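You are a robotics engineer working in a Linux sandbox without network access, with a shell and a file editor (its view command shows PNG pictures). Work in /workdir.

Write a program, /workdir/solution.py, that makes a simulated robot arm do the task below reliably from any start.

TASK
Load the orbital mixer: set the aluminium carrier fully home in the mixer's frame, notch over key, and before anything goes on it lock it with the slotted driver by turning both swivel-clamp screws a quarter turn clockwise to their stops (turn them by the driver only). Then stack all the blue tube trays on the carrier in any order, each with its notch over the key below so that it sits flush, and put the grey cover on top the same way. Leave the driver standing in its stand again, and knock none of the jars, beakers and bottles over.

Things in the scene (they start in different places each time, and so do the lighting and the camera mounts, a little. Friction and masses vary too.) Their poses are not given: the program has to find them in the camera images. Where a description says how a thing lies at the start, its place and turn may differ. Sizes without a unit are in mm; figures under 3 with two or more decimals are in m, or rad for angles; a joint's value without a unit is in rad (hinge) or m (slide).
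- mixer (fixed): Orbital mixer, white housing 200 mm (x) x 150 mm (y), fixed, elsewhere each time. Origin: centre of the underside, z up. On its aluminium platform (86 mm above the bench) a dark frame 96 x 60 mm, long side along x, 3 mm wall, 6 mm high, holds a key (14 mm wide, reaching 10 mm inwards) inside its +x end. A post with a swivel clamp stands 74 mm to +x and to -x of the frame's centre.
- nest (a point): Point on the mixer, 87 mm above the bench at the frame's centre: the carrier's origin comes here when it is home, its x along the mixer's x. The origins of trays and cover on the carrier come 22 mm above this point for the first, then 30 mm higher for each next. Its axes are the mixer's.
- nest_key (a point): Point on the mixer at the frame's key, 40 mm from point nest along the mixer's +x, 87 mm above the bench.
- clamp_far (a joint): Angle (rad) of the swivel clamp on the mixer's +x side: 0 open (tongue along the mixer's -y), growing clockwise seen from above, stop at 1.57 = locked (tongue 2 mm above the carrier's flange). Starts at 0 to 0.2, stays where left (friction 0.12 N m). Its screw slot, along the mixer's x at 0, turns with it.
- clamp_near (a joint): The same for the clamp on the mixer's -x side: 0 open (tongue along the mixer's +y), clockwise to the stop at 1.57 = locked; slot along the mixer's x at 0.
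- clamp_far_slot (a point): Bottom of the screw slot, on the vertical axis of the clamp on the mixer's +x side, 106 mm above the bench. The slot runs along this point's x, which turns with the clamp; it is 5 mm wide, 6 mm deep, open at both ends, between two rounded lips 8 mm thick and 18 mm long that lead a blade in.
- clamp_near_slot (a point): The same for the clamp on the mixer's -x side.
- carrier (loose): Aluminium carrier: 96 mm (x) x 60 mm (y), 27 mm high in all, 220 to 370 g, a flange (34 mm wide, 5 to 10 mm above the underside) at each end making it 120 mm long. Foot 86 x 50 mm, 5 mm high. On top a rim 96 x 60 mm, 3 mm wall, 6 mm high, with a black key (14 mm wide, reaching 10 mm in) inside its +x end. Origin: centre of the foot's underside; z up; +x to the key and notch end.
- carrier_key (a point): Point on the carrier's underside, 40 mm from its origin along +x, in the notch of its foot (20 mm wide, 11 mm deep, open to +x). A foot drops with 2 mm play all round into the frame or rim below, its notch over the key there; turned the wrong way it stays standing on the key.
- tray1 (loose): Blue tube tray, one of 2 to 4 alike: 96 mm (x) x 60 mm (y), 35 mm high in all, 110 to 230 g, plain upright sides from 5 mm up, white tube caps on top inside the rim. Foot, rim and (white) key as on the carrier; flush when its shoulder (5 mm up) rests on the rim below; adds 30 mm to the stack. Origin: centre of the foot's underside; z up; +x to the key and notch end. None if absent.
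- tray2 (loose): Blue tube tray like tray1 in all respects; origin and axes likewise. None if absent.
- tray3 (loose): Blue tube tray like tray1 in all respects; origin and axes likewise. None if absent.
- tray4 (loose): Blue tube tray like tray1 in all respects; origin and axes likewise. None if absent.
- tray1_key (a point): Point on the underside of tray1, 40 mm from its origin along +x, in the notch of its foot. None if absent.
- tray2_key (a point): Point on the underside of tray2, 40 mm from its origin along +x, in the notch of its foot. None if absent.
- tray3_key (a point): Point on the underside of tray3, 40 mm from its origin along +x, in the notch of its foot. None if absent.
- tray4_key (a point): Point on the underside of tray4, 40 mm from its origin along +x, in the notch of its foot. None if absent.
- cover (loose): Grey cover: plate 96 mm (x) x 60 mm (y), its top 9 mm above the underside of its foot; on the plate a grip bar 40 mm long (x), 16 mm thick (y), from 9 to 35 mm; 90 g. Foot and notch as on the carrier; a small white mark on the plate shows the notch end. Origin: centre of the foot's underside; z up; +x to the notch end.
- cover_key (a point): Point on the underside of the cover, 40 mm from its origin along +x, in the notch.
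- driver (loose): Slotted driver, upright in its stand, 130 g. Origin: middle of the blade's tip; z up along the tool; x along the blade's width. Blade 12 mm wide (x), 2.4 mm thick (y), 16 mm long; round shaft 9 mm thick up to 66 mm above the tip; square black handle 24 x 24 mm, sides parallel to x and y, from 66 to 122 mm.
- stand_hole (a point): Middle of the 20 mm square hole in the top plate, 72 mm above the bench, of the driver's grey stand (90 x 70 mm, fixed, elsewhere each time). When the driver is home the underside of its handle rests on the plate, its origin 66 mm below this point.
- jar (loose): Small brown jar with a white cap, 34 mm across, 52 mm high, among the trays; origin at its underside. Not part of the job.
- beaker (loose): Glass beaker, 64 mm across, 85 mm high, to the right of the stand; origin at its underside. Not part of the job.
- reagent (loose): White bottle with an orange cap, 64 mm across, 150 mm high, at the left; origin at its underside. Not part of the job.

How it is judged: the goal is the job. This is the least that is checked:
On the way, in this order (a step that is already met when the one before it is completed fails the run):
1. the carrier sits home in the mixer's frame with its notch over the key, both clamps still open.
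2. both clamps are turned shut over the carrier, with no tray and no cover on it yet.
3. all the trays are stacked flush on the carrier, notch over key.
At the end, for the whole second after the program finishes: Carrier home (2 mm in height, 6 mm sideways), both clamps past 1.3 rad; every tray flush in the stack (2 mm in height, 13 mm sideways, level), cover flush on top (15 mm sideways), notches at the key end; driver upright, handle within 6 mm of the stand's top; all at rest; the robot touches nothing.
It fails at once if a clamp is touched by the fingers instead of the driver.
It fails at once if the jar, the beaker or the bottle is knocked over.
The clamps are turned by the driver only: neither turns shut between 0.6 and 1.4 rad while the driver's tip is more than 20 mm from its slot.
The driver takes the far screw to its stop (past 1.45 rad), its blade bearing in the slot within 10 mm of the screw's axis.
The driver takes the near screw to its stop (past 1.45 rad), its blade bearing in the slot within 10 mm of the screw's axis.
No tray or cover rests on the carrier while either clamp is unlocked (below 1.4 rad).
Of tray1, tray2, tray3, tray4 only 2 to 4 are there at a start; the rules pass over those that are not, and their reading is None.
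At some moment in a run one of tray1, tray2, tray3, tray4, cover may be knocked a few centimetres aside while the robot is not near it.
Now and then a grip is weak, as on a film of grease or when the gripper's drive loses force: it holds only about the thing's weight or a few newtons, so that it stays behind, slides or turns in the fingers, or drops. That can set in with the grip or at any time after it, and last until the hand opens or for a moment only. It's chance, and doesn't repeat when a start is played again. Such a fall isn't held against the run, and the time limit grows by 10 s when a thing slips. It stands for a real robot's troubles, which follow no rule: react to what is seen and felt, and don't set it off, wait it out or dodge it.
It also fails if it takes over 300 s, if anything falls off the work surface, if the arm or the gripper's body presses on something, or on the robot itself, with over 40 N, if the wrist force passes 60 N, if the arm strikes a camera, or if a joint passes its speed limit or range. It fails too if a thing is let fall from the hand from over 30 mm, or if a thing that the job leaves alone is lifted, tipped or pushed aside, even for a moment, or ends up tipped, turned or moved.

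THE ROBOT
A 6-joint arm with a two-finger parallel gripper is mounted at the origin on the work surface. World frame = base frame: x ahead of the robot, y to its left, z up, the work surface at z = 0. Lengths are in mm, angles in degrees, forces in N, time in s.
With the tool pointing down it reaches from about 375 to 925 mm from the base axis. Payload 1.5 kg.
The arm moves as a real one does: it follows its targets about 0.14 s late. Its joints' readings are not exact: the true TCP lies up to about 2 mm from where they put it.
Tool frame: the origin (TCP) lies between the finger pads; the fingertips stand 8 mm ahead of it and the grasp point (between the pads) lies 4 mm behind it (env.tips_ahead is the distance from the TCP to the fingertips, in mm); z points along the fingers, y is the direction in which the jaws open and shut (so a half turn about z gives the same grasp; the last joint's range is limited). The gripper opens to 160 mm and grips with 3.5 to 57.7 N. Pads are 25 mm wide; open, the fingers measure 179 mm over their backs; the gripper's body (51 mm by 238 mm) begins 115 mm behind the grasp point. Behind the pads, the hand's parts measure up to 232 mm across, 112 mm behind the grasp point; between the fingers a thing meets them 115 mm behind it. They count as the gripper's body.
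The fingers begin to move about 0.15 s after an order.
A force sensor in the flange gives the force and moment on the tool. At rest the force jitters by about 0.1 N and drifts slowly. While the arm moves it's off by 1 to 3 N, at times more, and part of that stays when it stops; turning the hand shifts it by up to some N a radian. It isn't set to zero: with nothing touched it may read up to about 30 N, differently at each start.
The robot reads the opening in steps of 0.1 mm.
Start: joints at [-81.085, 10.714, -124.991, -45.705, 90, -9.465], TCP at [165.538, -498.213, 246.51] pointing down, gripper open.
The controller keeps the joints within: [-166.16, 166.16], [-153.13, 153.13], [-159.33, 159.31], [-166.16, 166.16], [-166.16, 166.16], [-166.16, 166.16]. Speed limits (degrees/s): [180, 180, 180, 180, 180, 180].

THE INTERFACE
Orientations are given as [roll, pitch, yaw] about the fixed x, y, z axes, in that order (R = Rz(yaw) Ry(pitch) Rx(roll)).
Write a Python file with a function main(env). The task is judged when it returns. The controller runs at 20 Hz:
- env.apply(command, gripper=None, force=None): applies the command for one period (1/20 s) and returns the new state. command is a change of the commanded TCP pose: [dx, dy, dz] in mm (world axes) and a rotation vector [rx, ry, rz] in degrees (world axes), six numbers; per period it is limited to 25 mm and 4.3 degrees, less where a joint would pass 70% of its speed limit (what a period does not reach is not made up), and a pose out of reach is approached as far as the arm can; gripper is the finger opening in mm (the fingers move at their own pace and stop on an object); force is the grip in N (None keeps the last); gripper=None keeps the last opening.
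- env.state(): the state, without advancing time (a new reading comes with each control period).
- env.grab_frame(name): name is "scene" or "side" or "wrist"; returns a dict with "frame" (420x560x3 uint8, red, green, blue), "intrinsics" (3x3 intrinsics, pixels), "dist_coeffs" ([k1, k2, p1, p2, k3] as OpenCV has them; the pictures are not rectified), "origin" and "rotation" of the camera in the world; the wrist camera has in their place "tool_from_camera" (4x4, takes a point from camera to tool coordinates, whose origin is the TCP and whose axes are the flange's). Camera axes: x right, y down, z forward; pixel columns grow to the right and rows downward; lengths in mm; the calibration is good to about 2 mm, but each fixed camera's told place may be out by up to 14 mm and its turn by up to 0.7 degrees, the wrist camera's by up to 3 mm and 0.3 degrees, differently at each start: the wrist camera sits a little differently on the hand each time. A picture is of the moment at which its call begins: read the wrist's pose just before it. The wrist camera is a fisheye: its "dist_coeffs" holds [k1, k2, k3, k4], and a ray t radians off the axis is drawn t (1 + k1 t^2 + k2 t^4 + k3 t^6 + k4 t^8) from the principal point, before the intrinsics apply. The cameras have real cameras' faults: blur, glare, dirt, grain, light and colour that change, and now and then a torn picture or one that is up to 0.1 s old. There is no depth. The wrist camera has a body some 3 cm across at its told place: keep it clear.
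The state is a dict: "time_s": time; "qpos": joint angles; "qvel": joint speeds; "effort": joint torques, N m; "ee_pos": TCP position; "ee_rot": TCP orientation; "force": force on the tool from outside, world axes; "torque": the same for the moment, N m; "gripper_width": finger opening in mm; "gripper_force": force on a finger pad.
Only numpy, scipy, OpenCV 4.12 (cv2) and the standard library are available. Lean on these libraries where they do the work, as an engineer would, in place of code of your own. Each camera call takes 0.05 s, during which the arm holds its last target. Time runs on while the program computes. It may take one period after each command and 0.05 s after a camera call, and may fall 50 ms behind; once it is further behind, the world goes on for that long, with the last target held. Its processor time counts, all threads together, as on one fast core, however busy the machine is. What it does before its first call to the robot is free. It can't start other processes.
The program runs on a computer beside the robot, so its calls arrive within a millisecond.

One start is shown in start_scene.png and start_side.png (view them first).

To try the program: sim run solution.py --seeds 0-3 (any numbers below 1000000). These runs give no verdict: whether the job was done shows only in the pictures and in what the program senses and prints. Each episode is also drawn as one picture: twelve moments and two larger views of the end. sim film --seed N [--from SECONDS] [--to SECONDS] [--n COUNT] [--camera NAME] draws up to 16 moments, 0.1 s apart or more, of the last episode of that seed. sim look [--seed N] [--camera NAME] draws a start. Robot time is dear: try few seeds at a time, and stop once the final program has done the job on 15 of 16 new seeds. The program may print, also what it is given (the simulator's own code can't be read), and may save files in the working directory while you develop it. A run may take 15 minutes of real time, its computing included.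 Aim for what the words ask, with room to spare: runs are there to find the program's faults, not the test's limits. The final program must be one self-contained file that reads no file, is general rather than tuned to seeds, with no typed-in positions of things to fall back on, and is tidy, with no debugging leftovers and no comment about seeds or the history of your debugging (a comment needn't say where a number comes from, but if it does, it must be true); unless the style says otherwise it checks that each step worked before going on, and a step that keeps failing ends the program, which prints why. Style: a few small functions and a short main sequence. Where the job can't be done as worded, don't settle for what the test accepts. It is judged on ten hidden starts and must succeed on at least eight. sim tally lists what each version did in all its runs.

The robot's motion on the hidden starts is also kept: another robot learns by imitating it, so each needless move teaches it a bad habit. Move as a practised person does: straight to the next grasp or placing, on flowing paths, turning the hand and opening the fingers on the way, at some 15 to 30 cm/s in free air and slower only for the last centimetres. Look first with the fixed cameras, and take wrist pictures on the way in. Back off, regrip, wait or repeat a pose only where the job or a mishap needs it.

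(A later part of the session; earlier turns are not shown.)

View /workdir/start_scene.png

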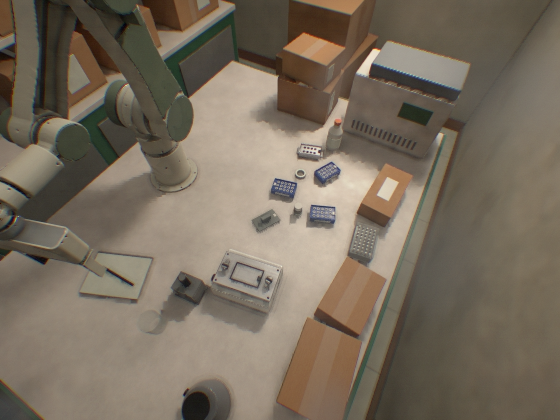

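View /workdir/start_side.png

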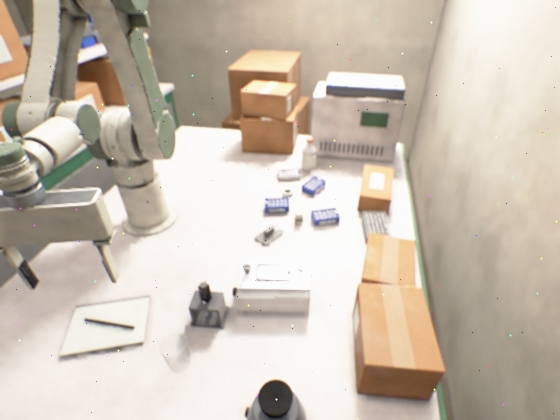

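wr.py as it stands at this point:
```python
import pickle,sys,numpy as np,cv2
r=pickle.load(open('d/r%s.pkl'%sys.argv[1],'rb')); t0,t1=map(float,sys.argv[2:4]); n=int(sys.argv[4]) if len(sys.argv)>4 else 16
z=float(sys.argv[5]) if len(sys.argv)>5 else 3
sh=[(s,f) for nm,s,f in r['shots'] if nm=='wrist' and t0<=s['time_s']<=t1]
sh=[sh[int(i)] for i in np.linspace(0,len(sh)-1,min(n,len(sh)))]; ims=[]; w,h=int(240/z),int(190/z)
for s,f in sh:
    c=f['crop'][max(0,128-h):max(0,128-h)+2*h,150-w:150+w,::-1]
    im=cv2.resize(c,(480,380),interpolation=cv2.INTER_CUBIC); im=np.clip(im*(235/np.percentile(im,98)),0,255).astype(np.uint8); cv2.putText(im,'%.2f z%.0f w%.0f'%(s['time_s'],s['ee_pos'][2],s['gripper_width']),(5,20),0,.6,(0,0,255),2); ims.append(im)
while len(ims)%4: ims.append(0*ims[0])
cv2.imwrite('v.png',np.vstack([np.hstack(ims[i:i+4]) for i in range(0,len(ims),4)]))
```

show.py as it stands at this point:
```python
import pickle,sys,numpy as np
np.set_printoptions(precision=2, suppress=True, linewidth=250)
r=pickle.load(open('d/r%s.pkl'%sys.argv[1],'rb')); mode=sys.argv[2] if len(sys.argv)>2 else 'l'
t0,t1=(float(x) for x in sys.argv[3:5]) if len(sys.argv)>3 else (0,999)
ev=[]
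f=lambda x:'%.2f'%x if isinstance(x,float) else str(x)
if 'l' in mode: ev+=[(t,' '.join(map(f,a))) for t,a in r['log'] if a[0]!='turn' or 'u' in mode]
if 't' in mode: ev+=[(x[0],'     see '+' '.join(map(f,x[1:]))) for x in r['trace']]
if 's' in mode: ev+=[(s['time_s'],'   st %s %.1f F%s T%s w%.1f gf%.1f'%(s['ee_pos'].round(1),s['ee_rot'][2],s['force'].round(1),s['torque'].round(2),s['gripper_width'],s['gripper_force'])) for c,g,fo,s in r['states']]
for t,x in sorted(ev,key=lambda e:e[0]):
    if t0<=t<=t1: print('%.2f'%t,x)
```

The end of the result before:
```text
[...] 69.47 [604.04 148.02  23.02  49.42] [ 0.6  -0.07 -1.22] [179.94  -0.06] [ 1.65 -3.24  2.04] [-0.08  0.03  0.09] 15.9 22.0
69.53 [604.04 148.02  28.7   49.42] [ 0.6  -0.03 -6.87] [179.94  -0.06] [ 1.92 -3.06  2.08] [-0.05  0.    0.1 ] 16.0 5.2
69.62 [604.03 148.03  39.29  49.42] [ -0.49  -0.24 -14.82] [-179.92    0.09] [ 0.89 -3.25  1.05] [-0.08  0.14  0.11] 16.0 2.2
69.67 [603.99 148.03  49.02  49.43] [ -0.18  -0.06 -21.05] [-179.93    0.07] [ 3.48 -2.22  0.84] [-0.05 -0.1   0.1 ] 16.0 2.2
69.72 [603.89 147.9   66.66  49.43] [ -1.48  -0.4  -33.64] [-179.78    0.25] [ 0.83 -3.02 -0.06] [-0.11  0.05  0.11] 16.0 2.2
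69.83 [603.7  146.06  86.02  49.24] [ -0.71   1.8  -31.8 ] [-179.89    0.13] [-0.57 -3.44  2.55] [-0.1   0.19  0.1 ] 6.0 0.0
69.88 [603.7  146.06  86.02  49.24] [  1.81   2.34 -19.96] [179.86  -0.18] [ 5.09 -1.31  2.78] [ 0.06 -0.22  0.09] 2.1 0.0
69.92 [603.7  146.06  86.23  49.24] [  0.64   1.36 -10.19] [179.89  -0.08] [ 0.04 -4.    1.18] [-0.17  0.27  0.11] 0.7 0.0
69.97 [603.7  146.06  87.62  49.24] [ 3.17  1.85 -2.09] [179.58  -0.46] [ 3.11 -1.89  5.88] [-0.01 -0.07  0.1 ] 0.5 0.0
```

```bash
cd /workdir && python3 wr.py 25 17 24 8 4; cp v.png v0.png; python3 wr.py 24 13.5 17.6 12 4; python3 show.py 25 t 16.6 19 | cut -c1-150
```

View /workdir/v0.png

View /workdir/v.png

```text
16.63      see carrier False 0.8814706 0.89 [ 484.84 -238.38   85.9    -3.79] True
17.73      see stand False 0.6403063 0.86 [ 363.56 -418.33   -5.82    5.97] True
17.93      see stand False 0.640192 0.85 [ 362.8  -416.9    -8.71    4.67] True
18.13      see stand False 0.6240566 0.70 [ 367.63 -416.28    8.85    5.99] True
18.33      see stand False 0.62627864 0.69 [ 365.53 -417.18    2.43    6.62] True
```

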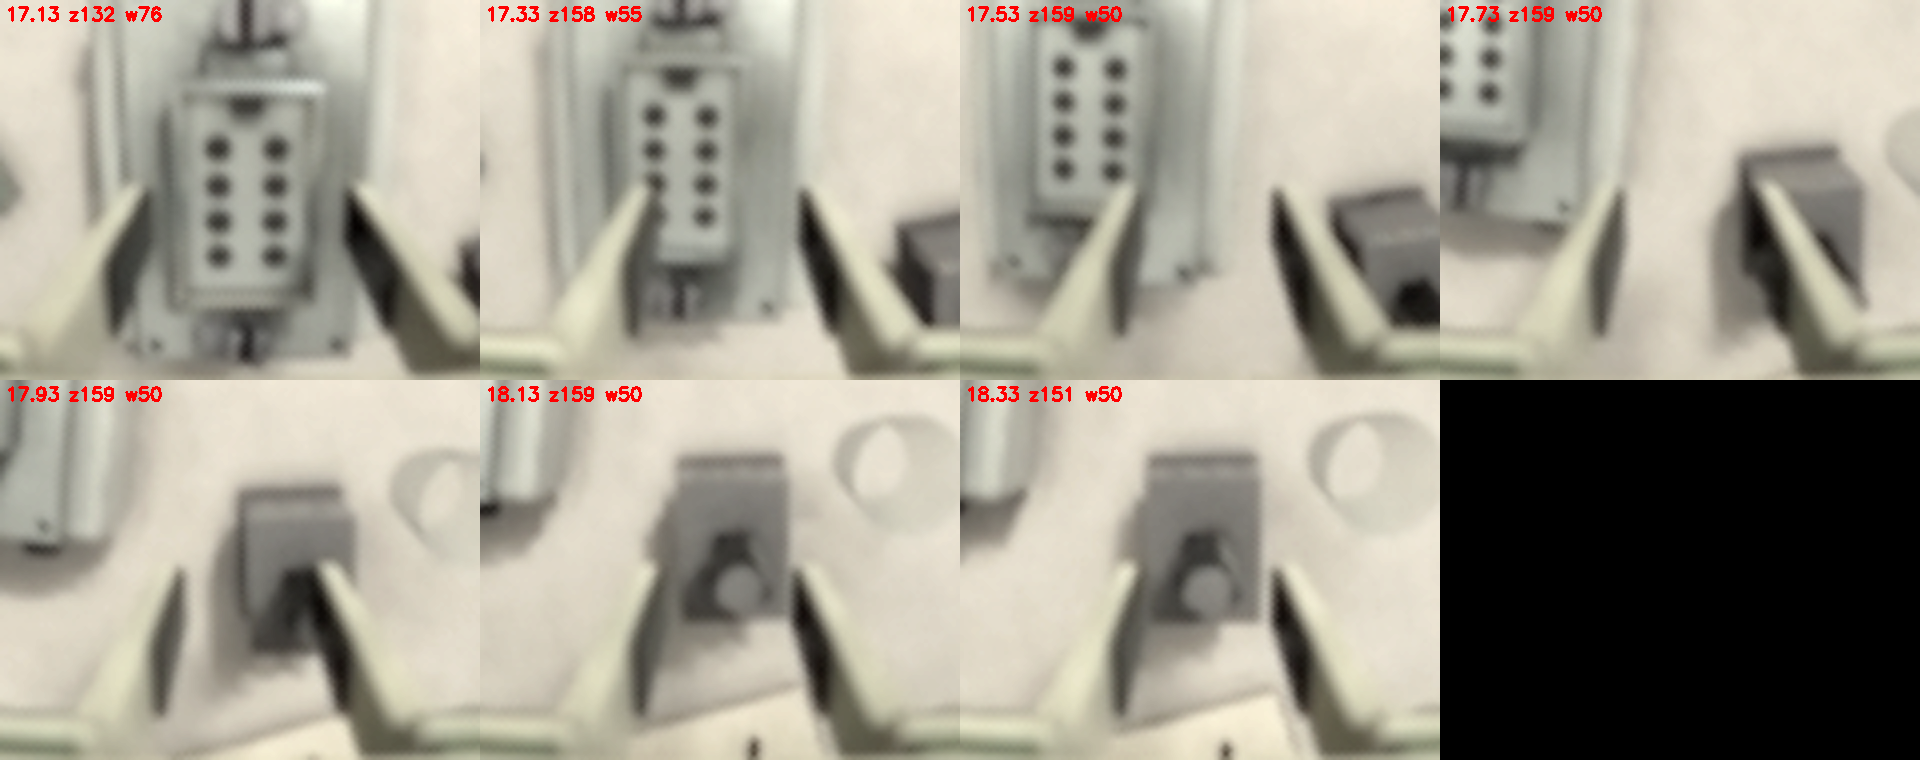

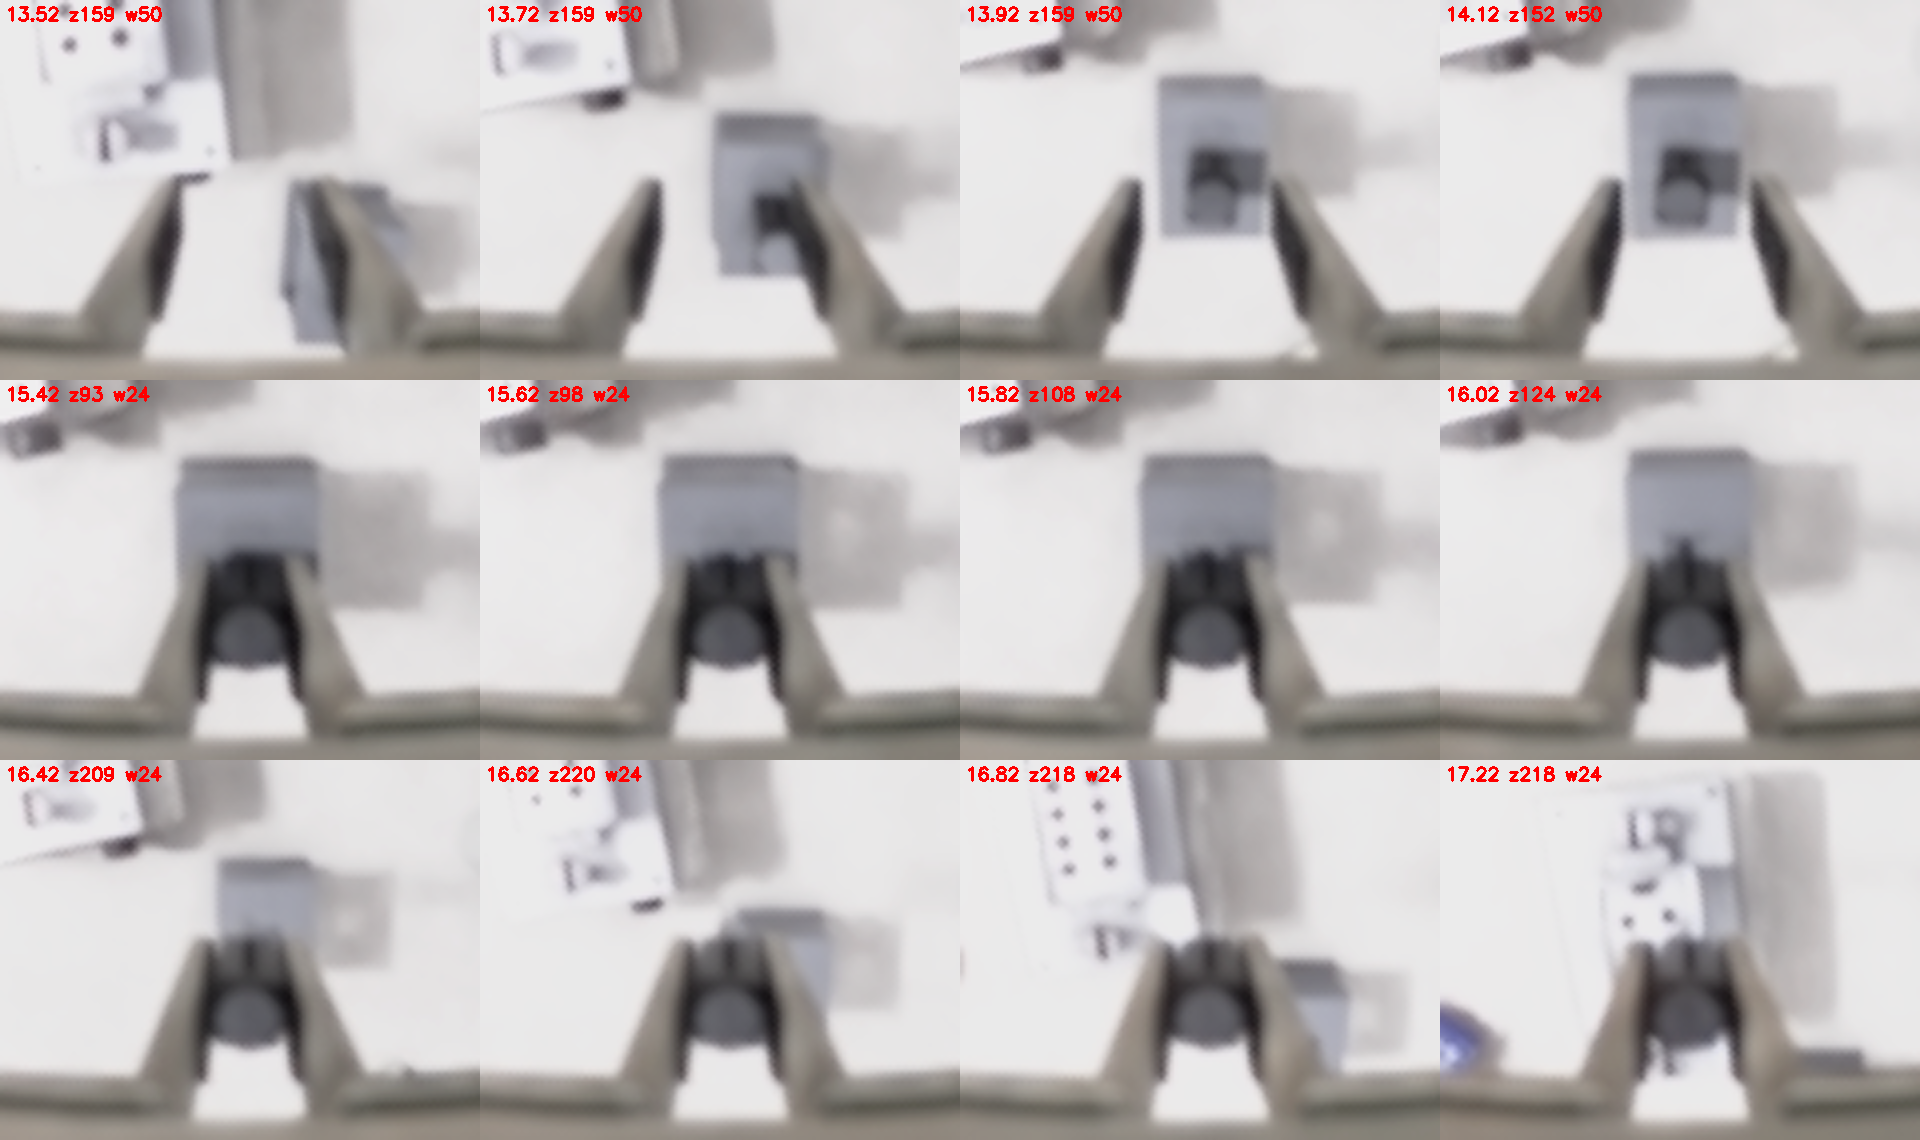

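```bash
cd /workdir && cat t6.py | head -30; cat > rp.py <<'X'
exec(open('a.py').read()); exec(open('b.py').read())
import pickle,sys
np.set_printoptions(precision=2,suppress=True,linewidth=220)
def LOG(*a): pass
TRACE=LOG
def rec(seed): return pickle.load(open('d/r%s.pkl'%seed,'rb'))
def shots(r,t0=0,t1=999):
    for n,s,f in r['shots']:
        if n=='wrist' and t0<=s['time_s']<=t1:
            if 'crop' in f:
                im=np.zeros((420,560,3),np.uint8); im[90:290,130:430]=f['crop']; f=dict(f,frame=im)
            yield s,f
def picture(s,f,mount=np.array([0,0,0,0,0,.6]),held=False):
    class R(Robot):
        def __init__(o): o.state,o.mount,o.held=s,mount,None
    return R().wrist_picture(f,held)
X
python3 - <<'X'
exec(open('/workdir/rp.py').read())
for k in [100,102,103,106,112,114,116,117,119,121,122,123,1,2,3,4,11,23,24,25]:
    r=rec(k); print(k,[(round(t,1),)+tuple(a) for t,a in r['log'] if isinstance(a[0],str) and ('stand' in str(a[:2]) or a[0]=='driver')][:2], r['states'][-1][3]['time_s'])
X
```

```text
exec(open('rp.py').read())
ims=[]; yaws=np.arange(-45,46,3)
for seed in (100,102,103,106,112,114,116,117,119,121,122,123):
    r=pickle.load(open('d/r%d.pkl'%seed,'rb')); th=dict(r['log'][0][1][0]); mount,nest=r['log'][-1][1][1:]
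    st=th['stand'].copy(); st[:2]+=nest[:2]-th['nest'][:2]; st[3]=0
    S=[picture(s,f,mount,False) for s,f in shots(seed)]
    V=[p for p in S if p.edges('stand',st)[3]>.6 and apart(p.origin,st)<170]
    out=''
    for faint in(.03,.12,.3):
        FAINT['stand']=faint
        M=[match(p,'stand',st,(40,40),yaws) for p in V]
        sc,best=peaks(np.mean(M,0),st,yaws)[0]; b4=peaks(np.mean(M[:4],0),st,yaws)[0][1]
        ok=[np.abs(minus(peaks(m,st,yaws)[0][1],best)).max()<5.1 for m in M]
        out+=' | %.2f %s first4 %s ok %d/%d'%(sc,(best-st)[[0,1,3]],(b4-best)[[0,1,3]],sum(ok),len(ok))
        if faint==.12: B=best
    print(seed,out)
    F=[fit(p,'stand',B) for p in V]; E=np.array([f[0]-B for f in F]); print('     fit med',np.median(E,0),'mad',np.median(abs(E-np.median(E,0)),0),'share',np.percentile([f[2] for f in F],[10,50]))
    B=B+np.median(E,0)*[1,1,0,1]
    p=min(V,key=lambda p:apart(p.origin,B))
    for z in(72,128):
        o=p.plan(p.rgb,B[:2]-60,(320,320),z,.375)[...,::-1]; lo,hi=np.percentile(o,[.5,80 if z<100 else 45]); o=np.clip((o-lo)/(hi-lo)*230+10,0,255).astype(np.uint8).copy()
        cv2.polylines(o,[cv2.boxPoints(((160,160),np.array((80,60) if z<100 else (24,24))/.375,B[3])).round().astype(int)],True,(0,0,255)); ims.append(o[::-1])
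    c=th['carrier']; o=[]
    for p in S:
        if p.edges('carrier',c)[3]>.6 and np.linalg.norm(p.origin-c[:3])<420:
            a,b=(search(p,'carrier',c,(35,35),wrap(2*c[3])/2+f+np.array([-5,0,5]))[0][0] for f in(0,180)); o.append(a-b)
    print('     flip',np.array(o))
cv2.imwrite('v.png',np.vstack([np.hstack(ims[i:i+6]) for i in range(0,24,6)]))
100 [] 11.6
102 [] 11.35
103 [] 11.3667
106 [] 11.025
112 [] 10.5917
114 [] 10.8833
116 [] 11.4167
117 [] 12.0833
119 [] 12.3083
121 [] 11.3833
122 [] 11.275
123 [] 11.5333
1 [(14.6, 'stand', array([ 438.27, -361.7 ,    0.  ,   -1.72]), array([ 2.34,  0.01, -2.49])), (15.0, 'driver', 23.79, array([ 2.42, -0.1 , -2.28]))] 63.4917
2 [] 11.35
3 [] 11.3667
4 [(16.0, 'stand', array([ 394.56, -439.81,    0.  ,   -7.45]), array([-3.33, -2.08, -2.19])), (16.4, 'driver', 23.79, array([-3.41, -1.88, -2.02]))] 52.8083
11 [(18.0, 'at grip', 'stand', array([0.09, 0.88, 0.12, 0.07]), array([ 435.31, -391.16,   -0.01,   -7.81]), array([ 0.86, -0.78, -1.2 ,  0.16,  0.14,  0.63])), (18.4, 'driver', 23.912, array([  0.03,   0.  , -86.  ,   0.  ]))] 26.2167
23 [] 11.5333
24 [(14.7, 'at grip', 'stand', array([0.03, 0.61, 0.22, 0.02]), array([ 397.5 , -385.51,   -0.01,   -9.36]), array([-1.25,  1.04, -1.33, -0.14,  0.01,  0.53])), (15.1, 'driver', 24.4, array([  0.07,   0.  , -86.  ,   0.  ]))] 77.35
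25 [(18.9, 'at grip', 'stand', array([0.12, 0.81, 0.17, 0.05]), array([ 365.14, -417.02,   -0.01,    6.18]), array([ 0.59,  1.31,  0.17, -0.15,  0.11,  0.65])), (20.6, 'at grip', 'stand', array([-0.71,  1.04, -0.24, -0.01]), array([ 365.14, -417.02,   -0.01,    6.18]), array([ 0.59,  1.31,  0.17, -0.15,  0.11,  0.65]))] 24.5333
```

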